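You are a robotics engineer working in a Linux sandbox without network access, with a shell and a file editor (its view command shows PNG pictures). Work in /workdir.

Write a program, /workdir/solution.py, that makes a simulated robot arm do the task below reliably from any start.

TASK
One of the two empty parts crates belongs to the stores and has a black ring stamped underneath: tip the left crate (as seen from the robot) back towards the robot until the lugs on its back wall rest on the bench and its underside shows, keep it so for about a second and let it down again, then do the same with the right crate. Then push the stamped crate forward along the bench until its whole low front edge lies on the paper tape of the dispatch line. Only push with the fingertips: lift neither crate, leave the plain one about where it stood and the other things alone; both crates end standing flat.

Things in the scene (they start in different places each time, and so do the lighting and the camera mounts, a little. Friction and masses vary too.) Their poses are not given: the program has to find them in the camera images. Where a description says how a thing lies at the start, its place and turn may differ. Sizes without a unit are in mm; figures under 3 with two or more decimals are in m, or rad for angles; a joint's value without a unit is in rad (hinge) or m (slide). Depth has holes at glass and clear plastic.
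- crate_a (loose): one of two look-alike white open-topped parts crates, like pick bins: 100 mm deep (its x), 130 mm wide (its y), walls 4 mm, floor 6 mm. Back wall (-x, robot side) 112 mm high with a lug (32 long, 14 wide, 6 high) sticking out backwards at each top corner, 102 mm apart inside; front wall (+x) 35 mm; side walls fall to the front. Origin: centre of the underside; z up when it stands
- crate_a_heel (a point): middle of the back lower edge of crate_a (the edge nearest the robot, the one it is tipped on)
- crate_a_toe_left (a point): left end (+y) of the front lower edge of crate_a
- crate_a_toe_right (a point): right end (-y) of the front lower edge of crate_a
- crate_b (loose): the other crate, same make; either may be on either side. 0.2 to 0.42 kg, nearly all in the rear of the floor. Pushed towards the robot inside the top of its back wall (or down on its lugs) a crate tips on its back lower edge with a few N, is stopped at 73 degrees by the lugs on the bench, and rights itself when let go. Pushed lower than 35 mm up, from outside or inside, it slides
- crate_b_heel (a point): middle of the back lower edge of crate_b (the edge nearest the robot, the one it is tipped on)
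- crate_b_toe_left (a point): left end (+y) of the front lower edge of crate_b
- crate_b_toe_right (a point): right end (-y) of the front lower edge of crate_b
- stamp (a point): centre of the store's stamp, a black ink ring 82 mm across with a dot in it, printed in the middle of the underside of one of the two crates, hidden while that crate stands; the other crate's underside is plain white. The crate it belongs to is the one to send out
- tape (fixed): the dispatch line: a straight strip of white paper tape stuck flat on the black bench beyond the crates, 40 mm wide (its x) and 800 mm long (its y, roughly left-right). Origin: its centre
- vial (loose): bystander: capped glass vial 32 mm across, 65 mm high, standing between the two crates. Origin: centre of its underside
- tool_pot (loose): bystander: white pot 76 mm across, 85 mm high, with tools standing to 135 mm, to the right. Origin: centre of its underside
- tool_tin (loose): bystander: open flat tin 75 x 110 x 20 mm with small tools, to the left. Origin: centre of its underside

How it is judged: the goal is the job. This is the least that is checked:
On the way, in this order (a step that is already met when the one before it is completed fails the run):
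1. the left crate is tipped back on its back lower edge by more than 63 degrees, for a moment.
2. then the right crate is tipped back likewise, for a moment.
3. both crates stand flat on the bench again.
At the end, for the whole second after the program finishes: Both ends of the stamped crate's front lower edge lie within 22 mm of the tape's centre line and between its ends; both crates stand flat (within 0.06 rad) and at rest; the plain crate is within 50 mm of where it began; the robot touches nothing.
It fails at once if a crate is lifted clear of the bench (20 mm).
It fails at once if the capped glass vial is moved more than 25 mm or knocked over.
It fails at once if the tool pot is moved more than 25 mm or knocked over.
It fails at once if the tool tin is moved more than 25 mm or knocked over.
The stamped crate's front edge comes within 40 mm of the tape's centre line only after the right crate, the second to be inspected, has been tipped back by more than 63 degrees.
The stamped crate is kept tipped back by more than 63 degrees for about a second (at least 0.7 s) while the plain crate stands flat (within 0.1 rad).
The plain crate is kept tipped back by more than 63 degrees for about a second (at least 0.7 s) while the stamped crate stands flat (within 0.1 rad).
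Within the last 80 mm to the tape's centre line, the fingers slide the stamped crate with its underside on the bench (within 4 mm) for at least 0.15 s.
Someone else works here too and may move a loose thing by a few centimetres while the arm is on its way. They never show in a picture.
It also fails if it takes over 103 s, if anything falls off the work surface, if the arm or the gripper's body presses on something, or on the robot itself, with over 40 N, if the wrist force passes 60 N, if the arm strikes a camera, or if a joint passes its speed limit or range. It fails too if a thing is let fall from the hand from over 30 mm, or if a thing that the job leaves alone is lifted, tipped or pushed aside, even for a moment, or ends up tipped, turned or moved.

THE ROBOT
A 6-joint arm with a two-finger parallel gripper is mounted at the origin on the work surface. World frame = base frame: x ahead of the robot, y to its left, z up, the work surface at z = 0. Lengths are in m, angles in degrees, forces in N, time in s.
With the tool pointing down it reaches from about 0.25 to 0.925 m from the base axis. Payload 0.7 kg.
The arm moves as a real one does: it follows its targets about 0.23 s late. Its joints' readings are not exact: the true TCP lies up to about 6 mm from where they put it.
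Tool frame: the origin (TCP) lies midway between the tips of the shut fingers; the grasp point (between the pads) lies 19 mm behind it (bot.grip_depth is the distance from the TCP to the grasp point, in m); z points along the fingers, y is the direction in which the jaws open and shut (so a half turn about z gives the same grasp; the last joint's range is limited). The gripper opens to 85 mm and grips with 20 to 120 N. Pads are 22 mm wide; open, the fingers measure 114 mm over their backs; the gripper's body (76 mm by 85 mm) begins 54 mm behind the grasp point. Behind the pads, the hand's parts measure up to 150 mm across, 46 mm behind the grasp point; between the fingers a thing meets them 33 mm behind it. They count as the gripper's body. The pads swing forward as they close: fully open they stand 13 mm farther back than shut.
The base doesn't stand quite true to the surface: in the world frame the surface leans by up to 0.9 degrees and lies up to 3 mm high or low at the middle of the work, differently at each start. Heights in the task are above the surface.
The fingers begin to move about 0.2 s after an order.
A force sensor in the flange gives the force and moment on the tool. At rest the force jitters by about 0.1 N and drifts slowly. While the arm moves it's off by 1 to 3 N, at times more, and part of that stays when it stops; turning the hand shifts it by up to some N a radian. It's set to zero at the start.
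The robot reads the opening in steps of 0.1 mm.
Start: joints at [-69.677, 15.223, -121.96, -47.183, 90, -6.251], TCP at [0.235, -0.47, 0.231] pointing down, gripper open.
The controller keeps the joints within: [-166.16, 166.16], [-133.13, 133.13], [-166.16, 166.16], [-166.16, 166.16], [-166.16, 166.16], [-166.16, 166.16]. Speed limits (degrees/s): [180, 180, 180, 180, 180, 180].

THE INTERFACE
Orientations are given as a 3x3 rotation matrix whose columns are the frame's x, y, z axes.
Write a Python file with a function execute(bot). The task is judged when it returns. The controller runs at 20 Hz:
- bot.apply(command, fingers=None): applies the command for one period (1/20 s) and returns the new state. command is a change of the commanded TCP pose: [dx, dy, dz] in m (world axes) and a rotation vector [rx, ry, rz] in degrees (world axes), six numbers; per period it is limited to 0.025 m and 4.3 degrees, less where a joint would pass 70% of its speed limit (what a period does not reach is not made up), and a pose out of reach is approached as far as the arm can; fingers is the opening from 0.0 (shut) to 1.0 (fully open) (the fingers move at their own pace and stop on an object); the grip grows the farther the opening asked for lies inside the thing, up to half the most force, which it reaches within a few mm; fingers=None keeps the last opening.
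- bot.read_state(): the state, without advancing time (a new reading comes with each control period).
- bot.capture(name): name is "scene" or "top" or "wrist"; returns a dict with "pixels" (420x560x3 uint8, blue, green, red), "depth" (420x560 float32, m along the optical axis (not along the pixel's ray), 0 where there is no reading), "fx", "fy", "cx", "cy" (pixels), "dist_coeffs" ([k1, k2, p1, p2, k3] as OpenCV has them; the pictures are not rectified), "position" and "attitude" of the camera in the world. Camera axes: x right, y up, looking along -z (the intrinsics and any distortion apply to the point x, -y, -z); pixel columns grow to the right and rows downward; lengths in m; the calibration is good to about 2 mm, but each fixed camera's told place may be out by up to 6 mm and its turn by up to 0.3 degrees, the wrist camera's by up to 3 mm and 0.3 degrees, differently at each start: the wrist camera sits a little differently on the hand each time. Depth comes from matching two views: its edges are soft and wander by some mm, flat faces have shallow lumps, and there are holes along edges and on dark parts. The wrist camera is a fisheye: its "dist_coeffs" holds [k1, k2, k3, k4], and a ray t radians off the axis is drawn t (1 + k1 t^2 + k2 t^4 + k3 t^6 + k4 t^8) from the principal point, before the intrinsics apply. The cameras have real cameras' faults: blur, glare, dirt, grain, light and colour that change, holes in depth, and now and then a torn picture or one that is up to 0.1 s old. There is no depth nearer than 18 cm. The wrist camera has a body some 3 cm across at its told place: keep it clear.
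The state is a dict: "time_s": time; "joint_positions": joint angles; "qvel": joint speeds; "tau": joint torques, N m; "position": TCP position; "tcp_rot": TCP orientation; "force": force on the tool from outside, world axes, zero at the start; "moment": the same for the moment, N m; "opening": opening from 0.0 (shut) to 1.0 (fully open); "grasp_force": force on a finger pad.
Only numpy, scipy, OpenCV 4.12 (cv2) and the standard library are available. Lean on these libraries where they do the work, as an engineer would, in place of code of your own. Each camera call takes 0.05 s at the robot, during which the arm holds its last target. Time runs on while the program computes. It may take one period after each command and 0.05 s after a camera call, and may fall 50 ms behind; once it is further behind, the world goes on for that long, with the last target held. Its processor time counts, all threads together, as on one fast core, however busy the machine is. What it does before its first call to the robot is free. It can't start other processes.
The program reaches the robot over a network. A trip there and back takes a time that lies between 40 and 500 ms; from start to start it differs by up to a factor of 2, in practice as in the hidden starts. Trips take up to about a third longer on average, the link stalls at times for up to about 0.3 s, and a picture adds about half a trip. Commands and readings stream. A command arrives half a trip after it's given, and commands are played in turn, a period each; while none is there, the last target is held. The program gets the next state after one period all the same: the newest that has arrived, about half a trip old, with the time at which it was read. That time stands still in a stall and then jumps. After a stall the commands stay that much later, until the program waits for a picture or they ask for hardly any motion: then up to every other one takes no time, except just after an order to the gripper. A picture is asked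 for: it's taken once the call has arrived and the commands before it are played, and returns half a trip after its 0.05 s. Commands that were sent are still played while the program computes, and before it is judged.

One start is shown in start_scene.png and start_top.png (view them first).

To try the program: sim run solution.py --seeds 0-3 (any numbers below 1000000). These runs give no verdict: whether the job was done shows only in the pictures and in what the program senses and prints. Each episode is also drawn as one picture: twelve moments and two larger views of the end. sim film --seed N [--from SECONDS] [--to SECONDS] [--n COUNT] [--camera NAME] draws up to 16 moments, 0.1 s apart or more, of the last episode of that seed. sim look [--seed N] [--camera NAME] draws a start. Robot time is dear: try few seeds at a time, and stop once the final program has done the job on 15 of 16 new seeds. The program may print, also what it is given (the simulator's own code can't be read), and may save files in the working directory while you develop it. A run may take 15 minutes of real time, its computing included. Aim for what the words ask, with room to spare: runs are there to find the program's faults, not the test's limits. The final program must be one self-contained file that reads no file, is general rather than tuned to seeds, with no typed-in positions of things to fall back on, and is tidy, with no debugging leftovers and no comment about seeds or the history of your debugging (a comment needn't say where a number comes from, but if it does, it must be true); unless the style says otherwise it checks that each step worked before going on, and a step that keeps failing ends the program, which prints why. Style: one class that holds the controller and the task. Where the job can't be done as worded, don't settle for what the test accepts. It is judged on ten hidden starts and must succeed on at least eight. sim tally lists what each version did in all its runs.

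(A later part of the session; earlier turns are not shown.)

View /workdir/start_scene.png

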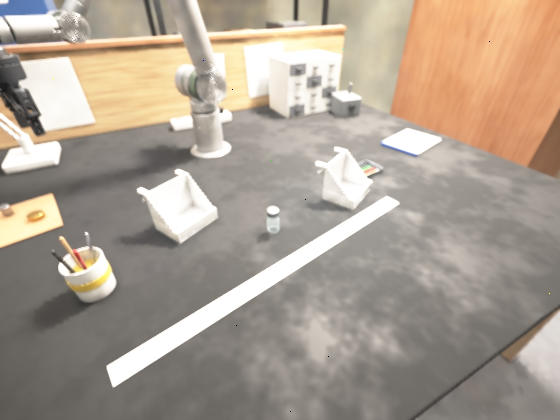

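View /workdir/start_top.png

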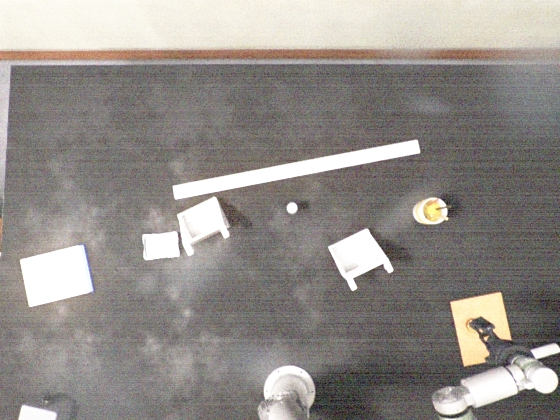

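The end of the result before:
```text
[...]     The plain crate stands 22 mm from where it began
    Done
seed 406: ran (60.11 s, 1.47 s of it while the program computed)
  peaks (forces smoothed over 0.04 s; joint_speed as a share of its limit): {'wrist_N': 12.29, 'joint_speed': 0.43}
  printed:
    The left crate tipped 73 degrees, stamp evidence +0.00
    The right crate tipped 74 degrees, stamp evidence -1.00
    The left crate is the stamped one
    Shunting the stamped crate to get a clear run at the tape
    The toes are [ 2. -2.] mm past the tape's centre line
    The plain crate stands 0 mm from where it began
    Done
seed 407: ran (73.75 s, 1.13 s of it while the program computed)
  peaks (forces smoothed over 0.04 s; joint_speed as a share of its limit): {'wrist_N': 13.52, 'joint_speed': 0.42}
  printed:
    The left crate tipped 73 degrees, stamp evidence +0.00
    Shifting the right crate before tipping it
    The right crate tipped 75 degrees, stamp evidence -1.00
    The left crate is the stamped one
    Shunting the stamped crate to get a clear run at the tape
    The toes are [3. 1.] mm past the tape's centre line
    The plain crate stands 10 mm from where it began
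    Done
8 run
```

```bash
cd /workdir; sim run solution.py --seeds 408-415 | grep -v drawn; python3 - <<'E'
import cv2,glob,numpy as np
for n,rng in enumerate((range(400,408),range(408,416))):
    T=[]
    for k in rng:
        im=cv2.imread(sorted(glob.glob(f'pics/film_*_{k}.png'))[-1])
        z=lambda a:cv2.resize(a[60:210,20:250],None,fx=1.5,fy=1.5,interpolation=cv2.INTER_CUBIC)
        t=np.hstack([np.vstack([z(im[0:225,0:300]),z(im[450:675,900:1200])]),im[675:1125,600:1200]]); cv2.putText(t,str(k),(360,50),0,1,(0,0,255),2); T.append(t)
    cv2.imwrite(f'm{n}.png',np.vstack([np.hstack(T[i:i+2]) for i in range(0,8,2)]))
E
```

View /workdir/m0.png

View /workdir/m1.png

```text
seed 408: ran (84.53 s, 0.7 s of it while the program computed)
  peaks (forces smoothed over 0.04 s; joint_speed as a share of its limit): {'wrist_N': 18.24, 'joint_speed': 0.44}; upsets: ['crate_a was moved 26 mm at 2.8 s']
  printed:
    Shifting the left crate before tipping it
    The left crate tipped 73 degrees, stamp evidence -1.00
    The right crate tipped 74 degrees, stamp evidence +0.89
    The right crate is the stamped one
    The toes are [ 2. -0.] mm past the tape's centre line
    The plain crate stands 19 mm from where it began
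    Done
seed 409: ran (60.46 s, 1.17 s of it while the program computed)
  peaks (forces smoothed over 0.04 s; joint_speed as a share of its limit): {'wrist_N': 12.92, 'joint_speed': 0.26}
  printed:
    The left crate tipped 74 degrees, stamp evidence -0.45
    The right crate tipped 74 degrees, stamp evidence +1.00
    The right crate is the stamped one
    Shunting the stamped crate to get a clear run at the tape
    The toes are [ 1. -1.] mm past the tape's centre line
    The plain crate stands 1 mm from where it began
    Done
seed 410: ran (75.34 s, 0.97 s of it while the program computed)
  peaks (forces smoothed over 0.04 s; joint_speed as a share of its limit): {'wrist_N': 14.32, 'joint_speed': 0.45}
  printed:
    The left crate tipped 73 degrees, stamp evidence +0.00
    Shifting the right crate before tipping it
    The right crate tipped 74 degrees, stamp evidence -0.99
    The left crate is the stamped one
    Shunting the stamped crate to get a clear run at the tape
    The toes are [ 1. -1.] mm past the tape's centre line
    The plain crate stands 10 mm from where it began
    Done
seed 411: ran (58.43 s, 0.49 s of it while the program computed)
  peaks (forces smoothed over 0.04 s; joint_speed as a share of its limit): {'wrist_N': 12.1, 'joint_speed': 0.19}; upsets: ['crate_a was moved 29 mm at 19.4 s']
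  printed:
    The left crate tipped 74 degrees, stamp evidence -0.06
    Shifting the right crate before tipping it
    The right crate tipped 74 degrees, stamp evidence +1.00
    The right crate is the stamped one
    The toes are [ 1. -1.] mm past the tape's centre line
    The plain crate stands 2 mm from where it began
    Done
seed 412: ran (52.07 s, 0.45 s of it while the program computed)
  peaks (forces smoothed over 0.04 s; joint_speed as a share of its limit): {'wrist_N': 15.93, 'joint_speed': 0.22}
  printed:
    The left crate tipped 71 degrees, stamp evidence +0.00
    The right crate tipped 74 degrees, stamp evidence +1.00
    The right crate is the stamped one
    The toes are [ 1. -0.] mm past the tape's centre line
    The plain crate stands 1 mm from where it began
    Done
seed 413: ran (56.33 s, 0.43 s of it while the program computed)
  peaks (forces smoothed over 0.04 s; joint_speed as a share of its limit): {'wrist_N': 11.12, 'joint_speed': 0.21}; upsets: ['crate_a was moved 29 mm at 18.8 s']
  printed:
    The left crate tipped 73 degrees, stamp evidence +0.00
    Shifting the right crate before tipping it
    The right crate tipped 73 degrees, stamp evidence +1.00
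    The right crate is the stamped one
    The toes are [2. 1.] mm past the tape's centre line
    The plain crate stands 3 mm from where it began
    Done
seed 414: ran (51.94 s, 0.43 s of it while the program computed)
  peaks (forces smoothed over 0.04 s; joint_speed as a share of its limit): {'wrist_N': 19.06, 'joint_speed': 0.21}
  printed:
    The left crate tipped 76 degrees, stamp evidence +1.00
    The right crate tipped 73 degrees, stamp evidence -1.00
    The left crate is the stamped one
    The toes are [0. 0.] mm past the tape's centre line
    The plain crate stands 1 mm from where it began
    Done
seed 415: ran (50.58 s, 0.36 s of it while the program computed)
  peaks (forces smoothed over 0.04 s; joint_speed as a share of its limit): {'wrist_N': 13.48, 'joint_speed': 0.27}
  printed:
    The left crate tipped 72 degrees, stamp evidence -1.00
    The right crate tipped 74 degrees, stamp evidence +1.00
    The right crate is the stamped one
    The toes are [ 1. -1.] mm past the tape's centre line
    The plain crate stands 4 mm from where it began
    Done
8 run
```

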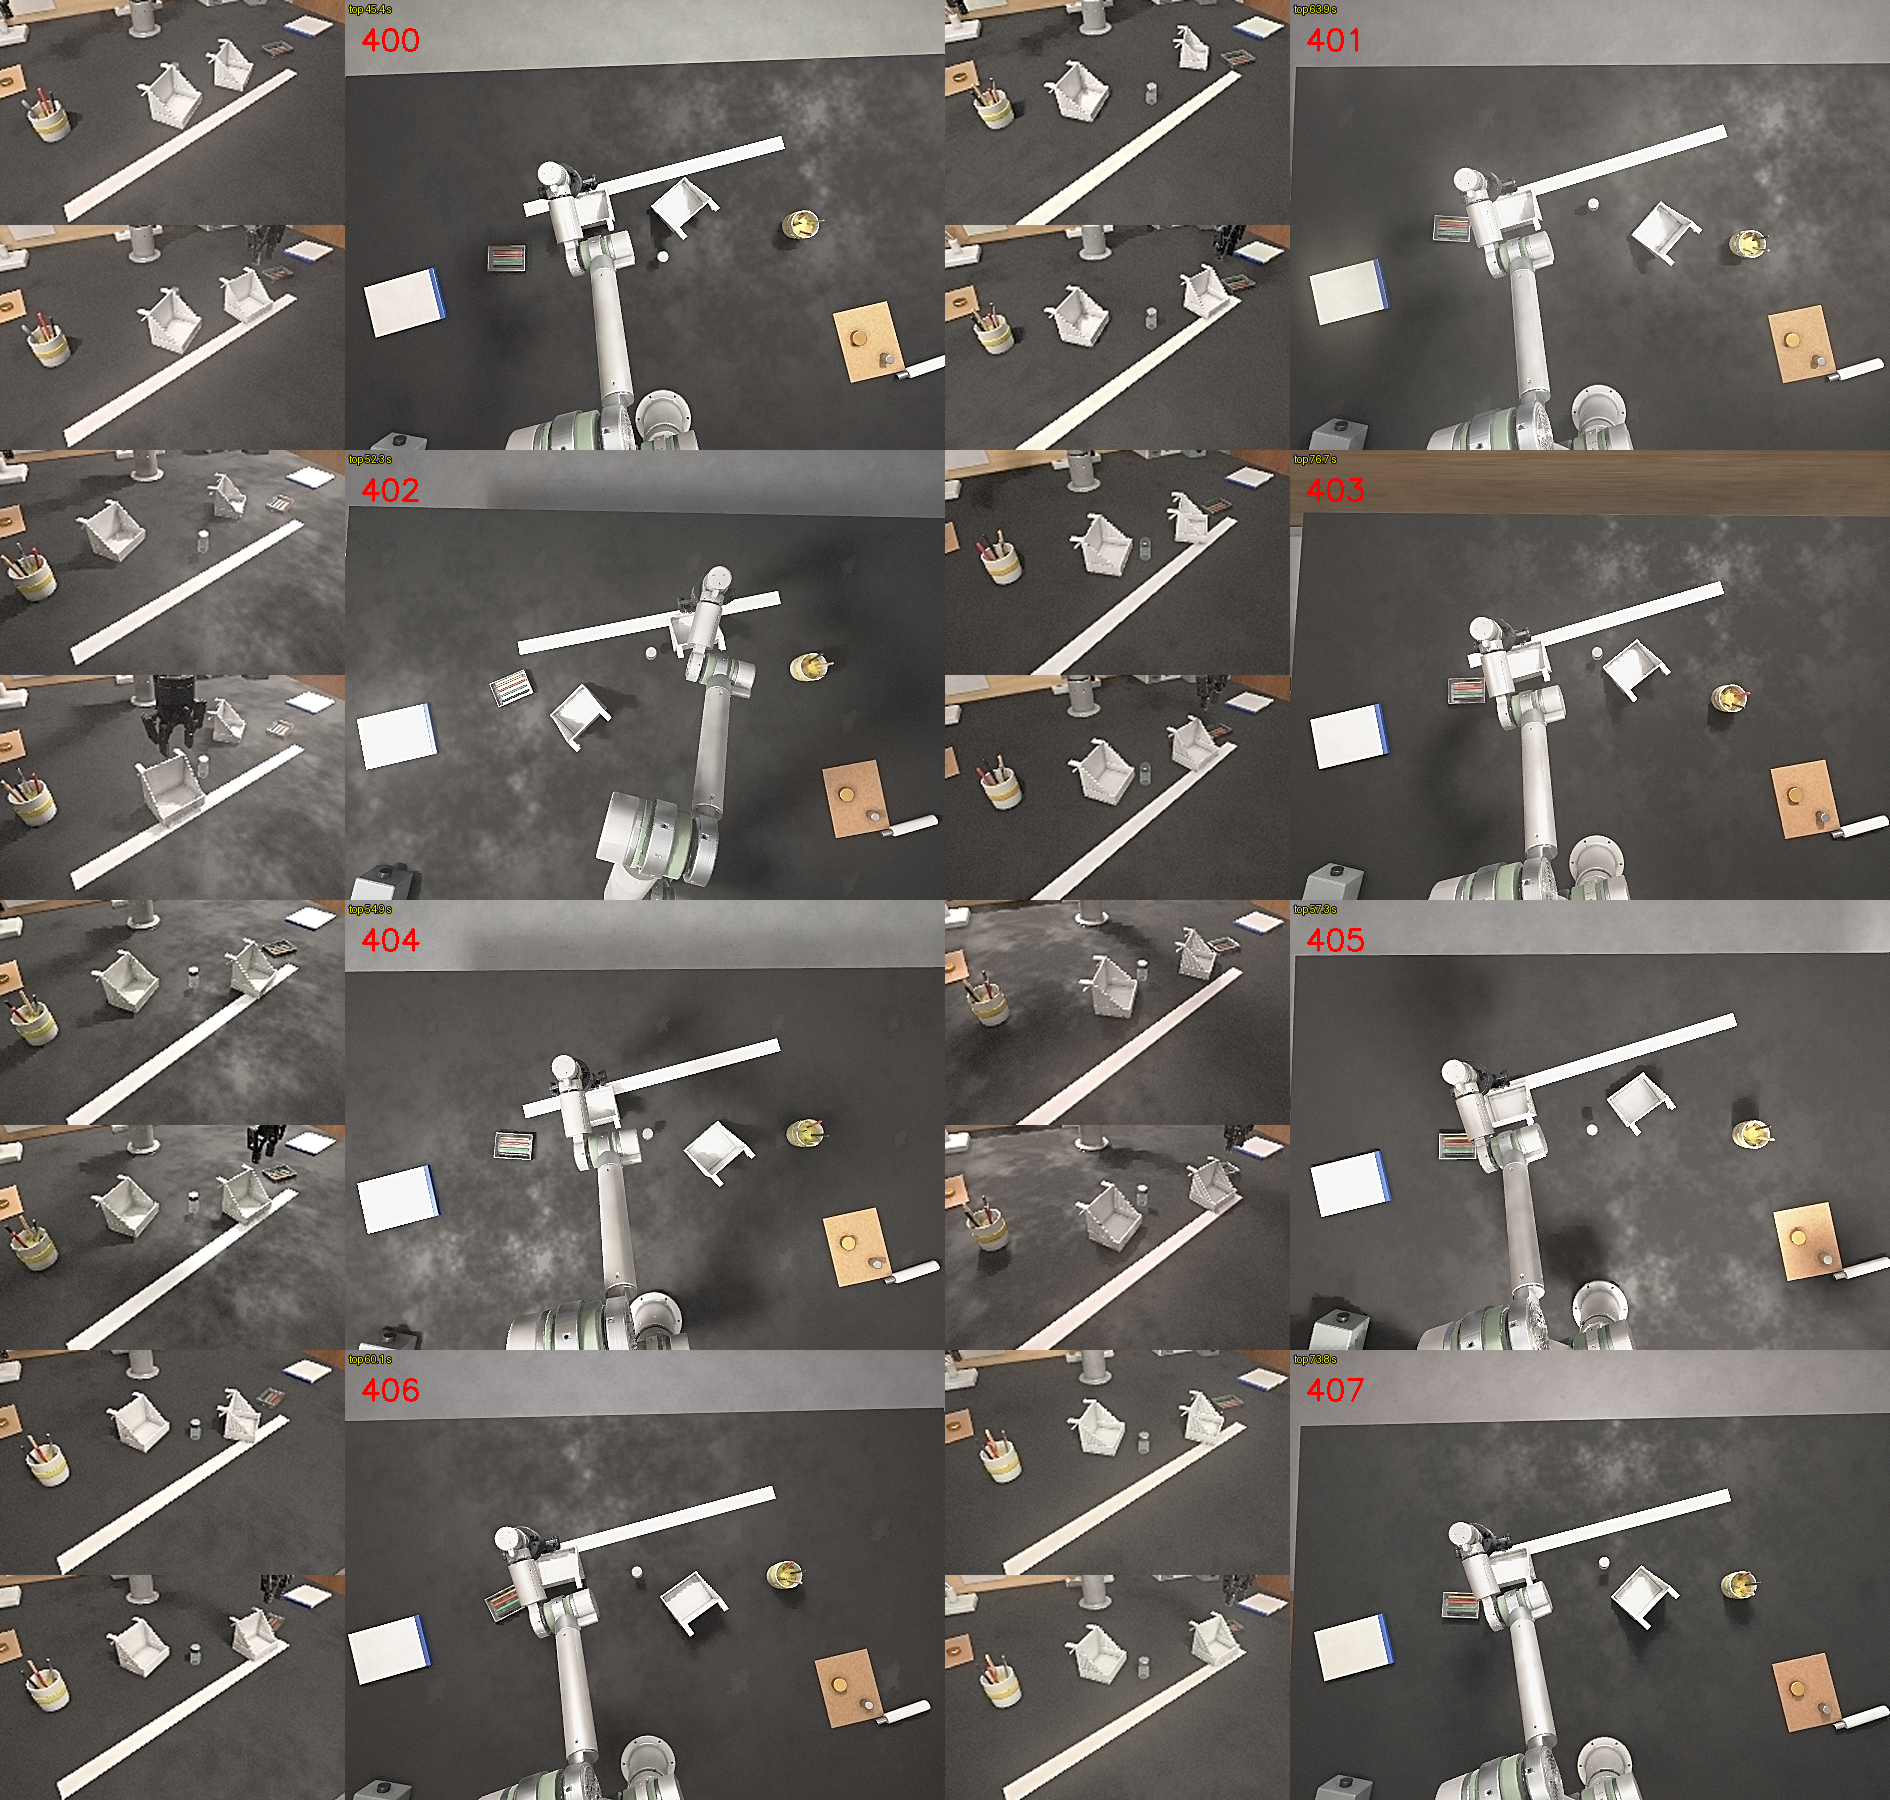

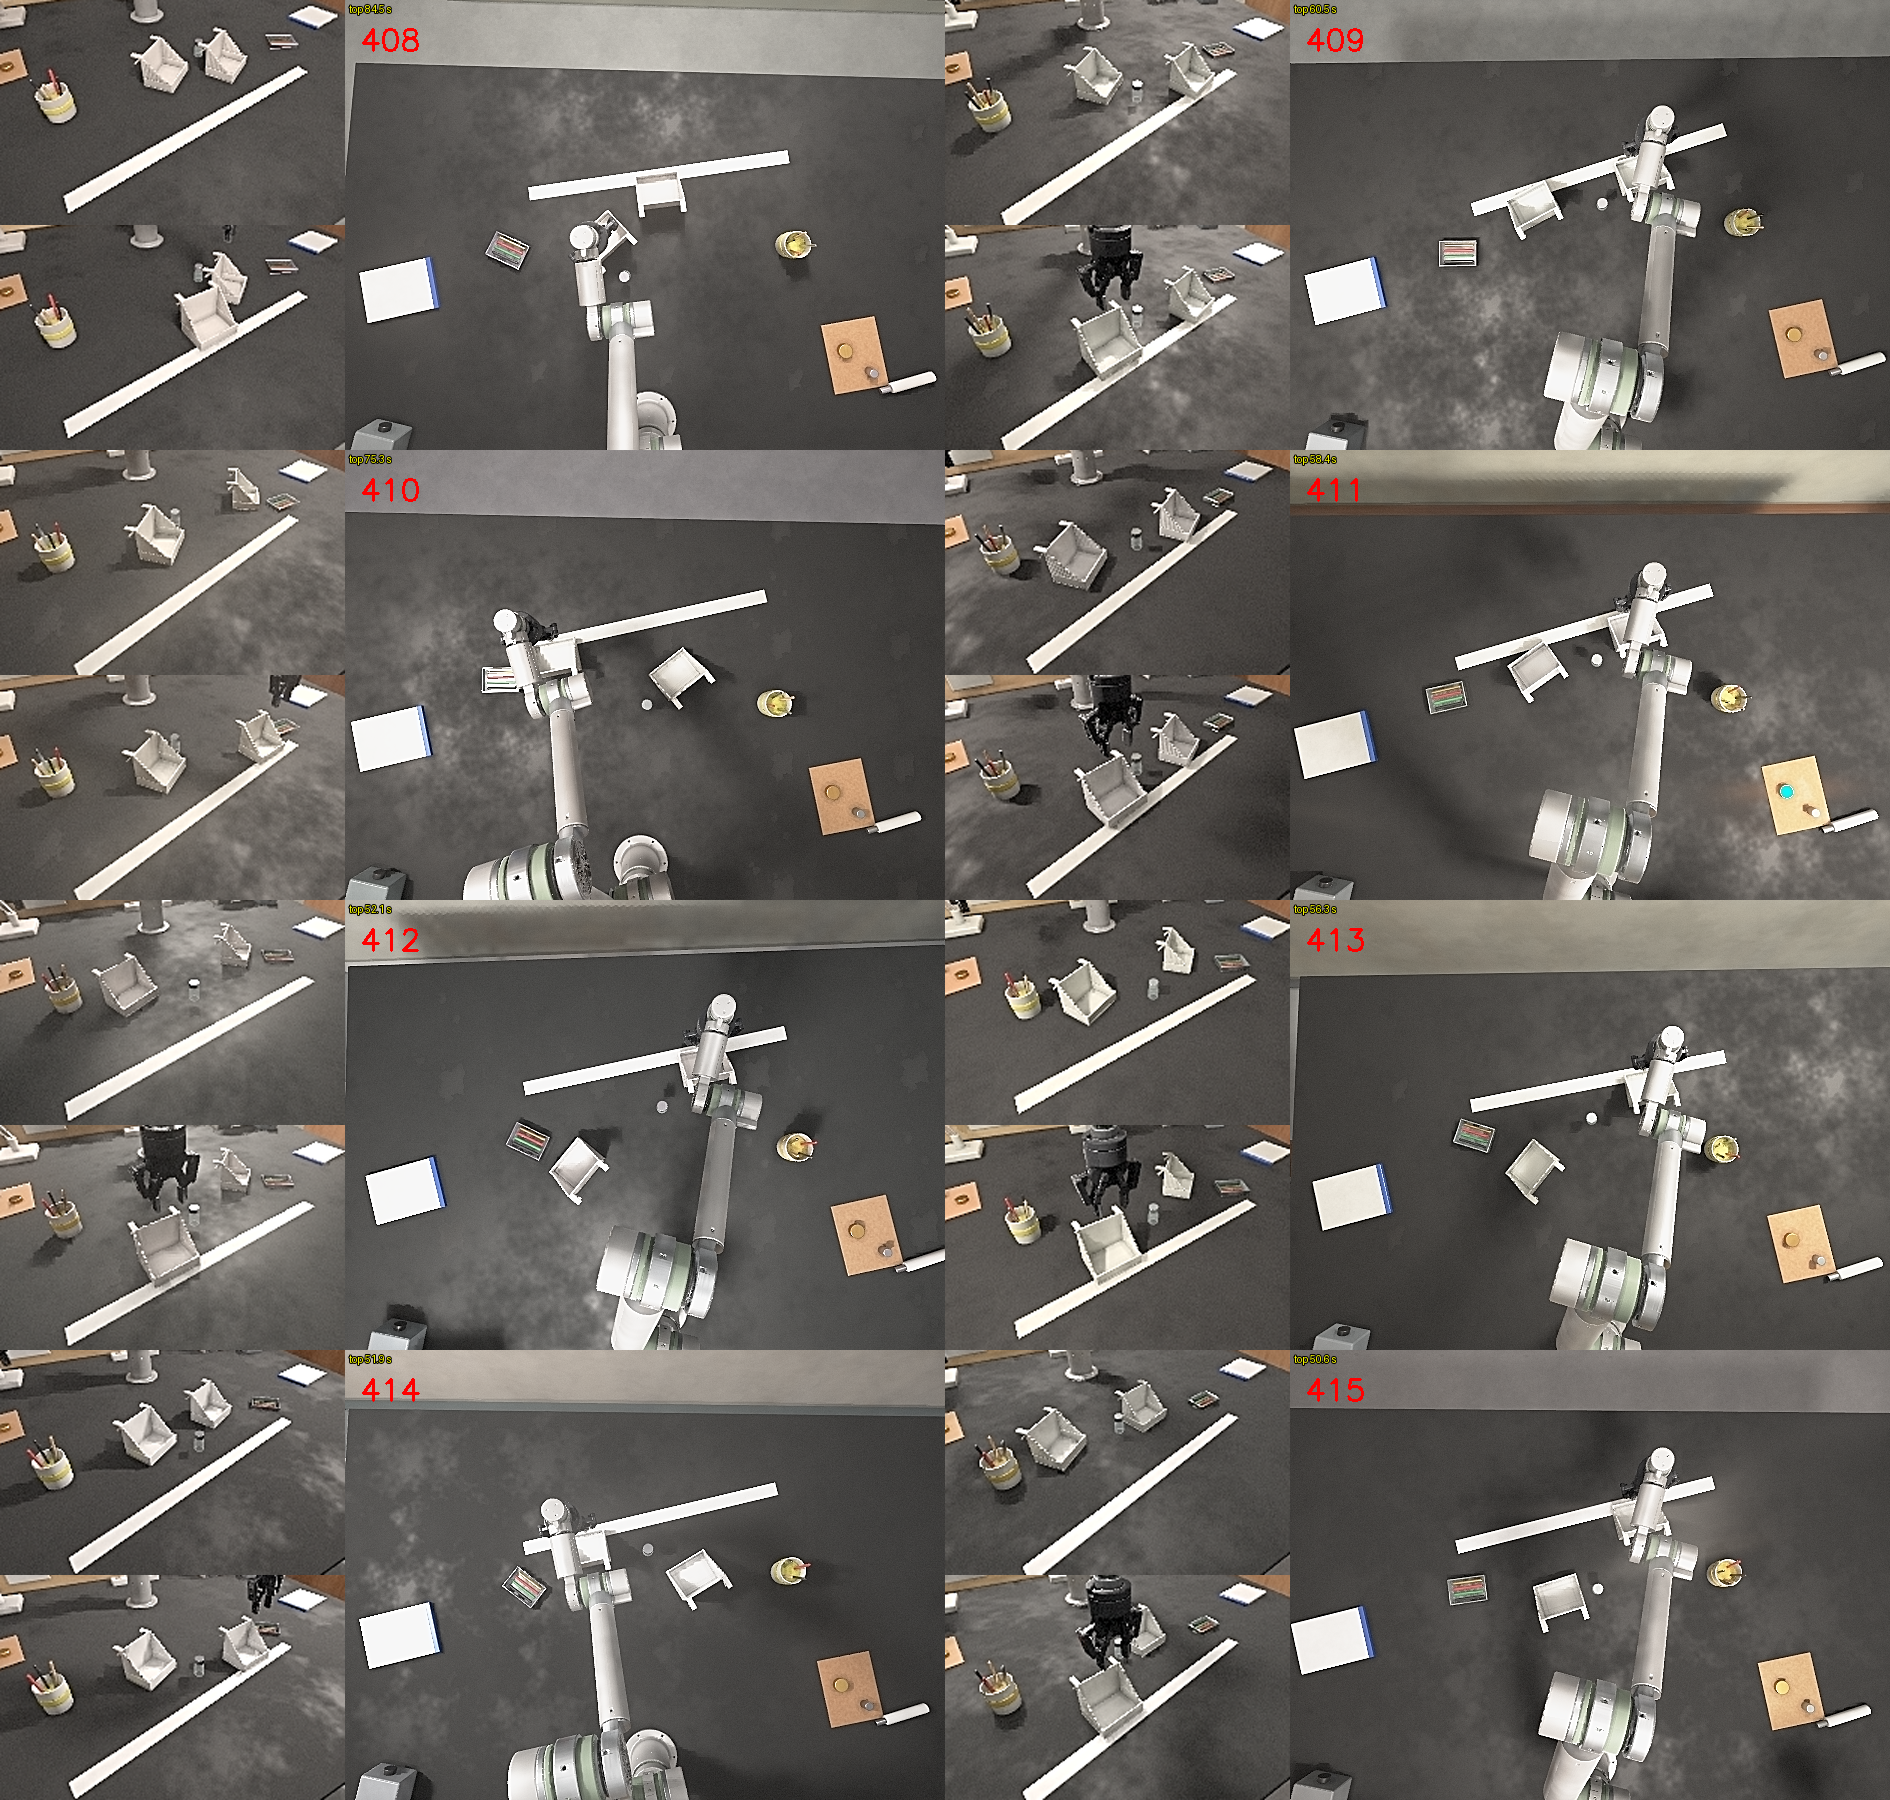

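```bash
cd /workdir; for p in 400:25:31 401:26:32 403:40:46 404:26:32 405:35:41 406:26:32 407:36:42 410:37:43; do IFS=: read k a b <<<$p; sim film --seed $k --from $a --to $b --n 4 >/dev/null; done; python3 - <<'E'
import cv2,glob,numpy as np
R=[]
for k in (400,401,403,404,405,406,407,410):
    im=cv2.imread(glob.glob(f'pics/part_*_{k}.png')[-1]); r=np.hstack([im[y+160:y+330,x+110:x+340] for y in (0,450) for x in (0,600)]); cv2.putText(r,str(k),(3,20),0,.6,(0,0,255),2); R.append(r)
cv2.imwrite('m.png',np.hstack([np.vstack(R[:4]),np.vstack(R[4:])]))
E
sim tally | tail -8; grep -n -i "seed\|debug\|open(\|pickle" solution.py; for c in $(grep -oE "^[A-Z_, ]+ =" solution.py | tr -d '=,'); do [ $(grep -c "\b$c\b" solution.py) -lt 2 ] && echo unused $c; done; wc -l solution.py
```

View /workdir/m.png

```text
version 8, solution.py: 16 runs, on seeds 100-115; peak wrist force 42 N, highest fall 9 mm, largest shift of a thing to be left alone 22 mm
version 9, dbg.py: 2 runs, on seeds 108,115; peak wrist force 44 N, highest fall 11 mm, largest shift of a thing to be left alone 16 mm
version 10, dbg.py: 2 runs, on seeds 108,115; peak wrist force 13 N, highest fall 0 mm, largest shift of a thing to be left alone 7 mm
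version 11, solution.py: 8 runs, on seeds 200-207; peak wrist force 17 N, highest fall 0 mm, largest shift of a thing to be left alone 4 mm
version 12, dbg.py: 3 runs, on seeds 14,202,206; peak wrist force 14 N, highest fall 0 mm, largest shift of a thing to be left alone 3 mm
version 13, solution.py: 9 runs, on seeds 202,300-307; peak wrist force 15 N, highest fall 0 mm, largest shift of a thing to be left alone 21 mm
version 14, dbg.py: 4 runs, on seeds 301-302,304,306; peak wrist force 13 N, highest fall 0 mm, largest shift of a thing to be left alone 14 mm
version 15, solution.py as it stands: 17 runs, on seeds 301,400-415; peak wrist force 19 N, highest fall 0 mm, largest shift of a thing to be left alone 17 mm
917 solution.py
```

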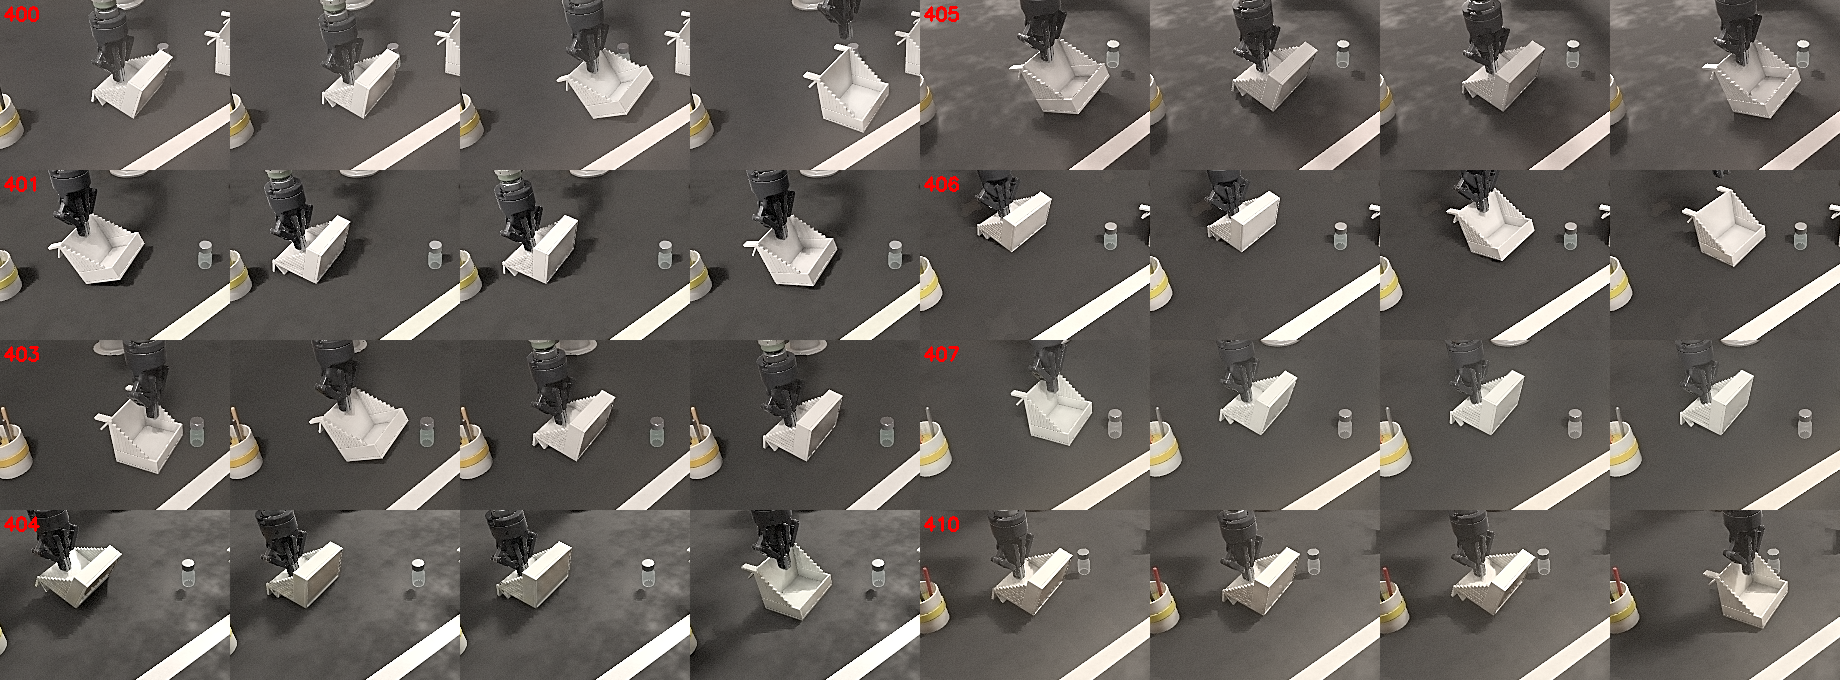

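```bash
cd /workdir; sim tally; for k in $(seq 400 415); do sim film --seed $k --n 2 --camera top | tail -1; done | tail -2; python3 -c "
import cv2,glob,os
f=sorted(glob.glob('pics/part_*_415.png'),key=os.path.getmtime)[-1]; print(cv2.imread(f).shape)"
```

```text
versions 1-3: 18 runs
version 4, dbg.py: 3 runs, on seeds 0-1,6; peak wrist force 16 N, highest fall 0 mm, largest shift of a thing to be left alone 5 mm
version 5, dbg.py: 4 runs, on seeds 8-11; peak wrist force 14 N, highest fall 0 mm, largest shift of a thing to be left alone 1 mm
version 6, dbg.py: 8 runs, on seeds 12-19; peak wrist force 16 N, highest fall 0 mm, largest shift of a thing to be left alone 5 mm
version 7, dbg.py: 4 runs, on seeds 5,12,14,17; peak wrist force 16 N, highest fall 0 mm, largest shift of a thing to be left alone 9 mm
version 8, solution.py: 16 runs, on seeds 100-115; peak wrist force 42 N, highest fall 9 mm, largest shift of a thing to be left alone 22 mm
version 9, dbg.py: 2 runs, on seeds 108,115; peak wrist force 44 N, highest fall 11 mm, largest shift of a thing to be left alone 16 mm
version 10, dbg.py: 2 runs, on seeds 108,115; peak wrist force 13 N, highest fall 0 mm, largest shift of a thing to be left alone 7 mm
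version 11, solution.py: 8 runs, on seeds 200-207; peak wrist force 17 N, highest fall 0 mm, largest shift of a thing to be left alone 4 mm
version 12, dbg.py: 3 runs, on seeds 14,202,206; peak wrist force 14 N, highest fall 0 mm, largest shift of a thing to be left alone 3 mm
version 13, solution.py: 9 runs, on seeds 202,300-307; peak wrist force 15 N, highest fall 0 mm, largest shift of a thing to be left alone 21 mm
version 14, dbg.py: 4 runs, on seeds 301-302,304,306; peak wrist force 13 N, highest fall 0 mm, largest shift of a thing to be left alone 14 mm
version 15, solution.py as it stands: 17 runs, on seeds 301,400-415; peak wrist force 19 N, highest fall 0 mm, largest shift of a thing to be left alone 17 mm
picture: /workdir/pics/part_29_414.png
picture: /workdir/pics/part_30_415.png
(450, 1200, 3)
```

```bash
cd /workdir; python3 - <<'E'
import cv2,glob,os,numpy as np
T=[]
for k in range(400,416):
    im=cv2.imread(sorted(glob.glob(f'pics/part_*_{k}.png'),key=os.path.getmtime)[-1],0); a,b=im[110:340,100:520],im[110:340,700:1120]
    t=np.dstack([b,b,a]).copy(); cv2.putText(t,str(k),(3,20),0,.6,(0,255,0),2); T.append(t)
cv2.imwrite('m.png',np.vstack([np.hstack(T[i:i+4]) for i in range(0,16,4)]))
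E
mkdir -p dev; mv per.py exp.py probe.py t?.py v*.py ed.py ex.py det*.py mc*.py show.py dbg.py wrap.txt a.png m0.png m1.png m_*.png und dev/; rm -rf old data __pycache__; sim tally | tail -1
```

View /workdir/m.png

```text
version 15, solution.py as it stands: 17 runs, on seeds 301,400-415; peak wrist force 19 N, highest fall 0 mm, largest shift of a thing to be left alone 17 mm
```

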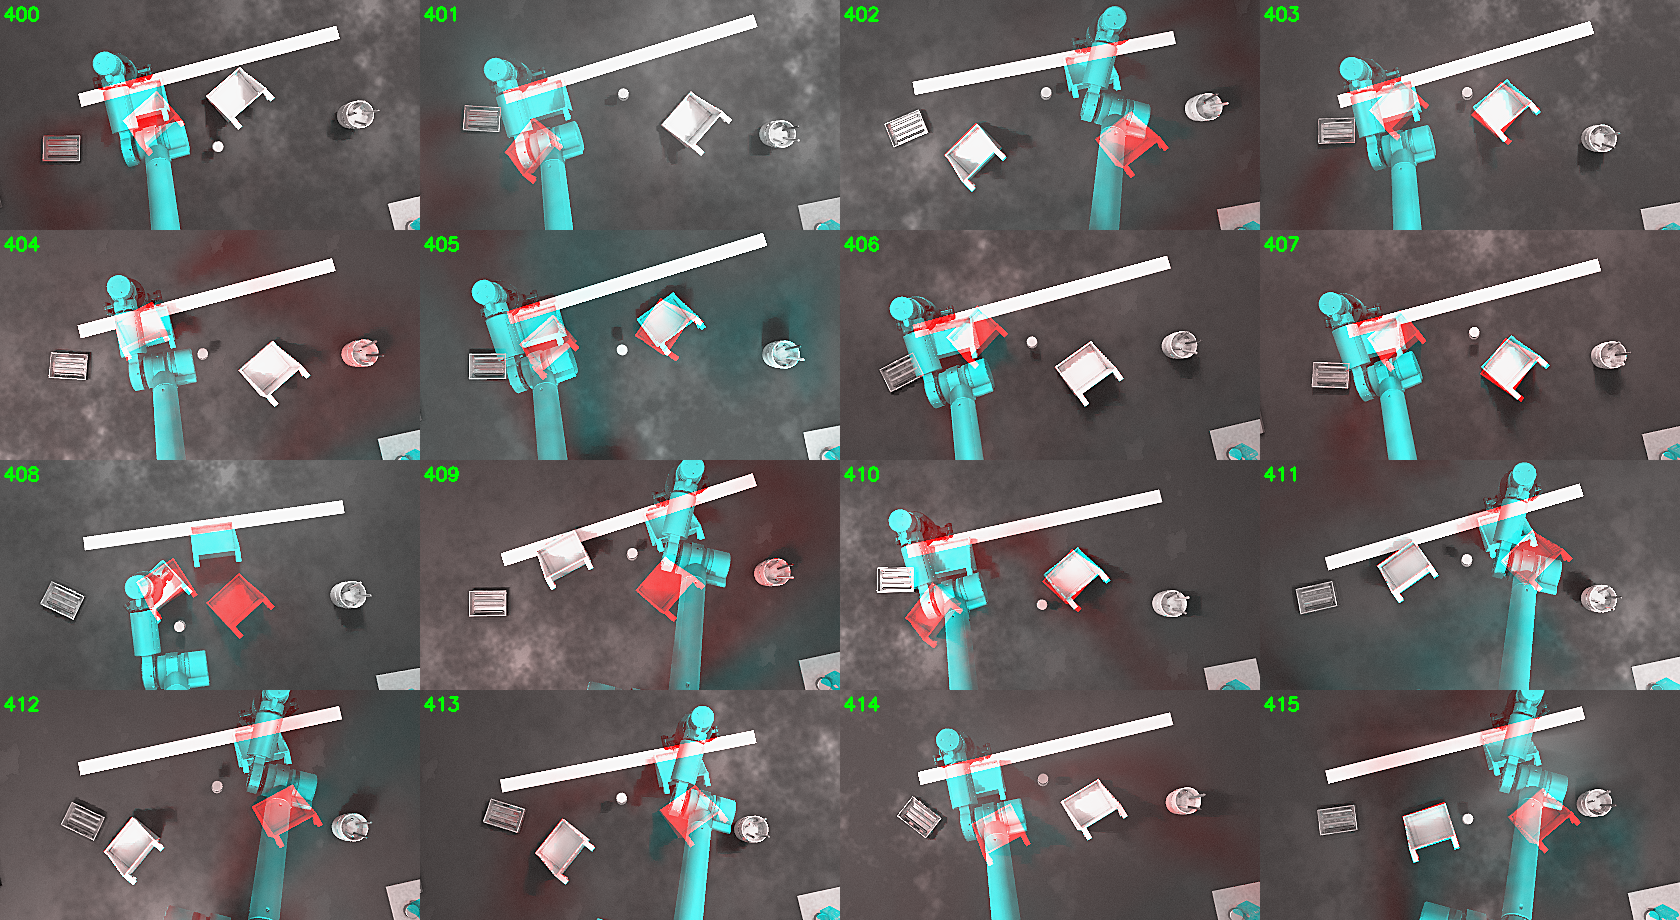

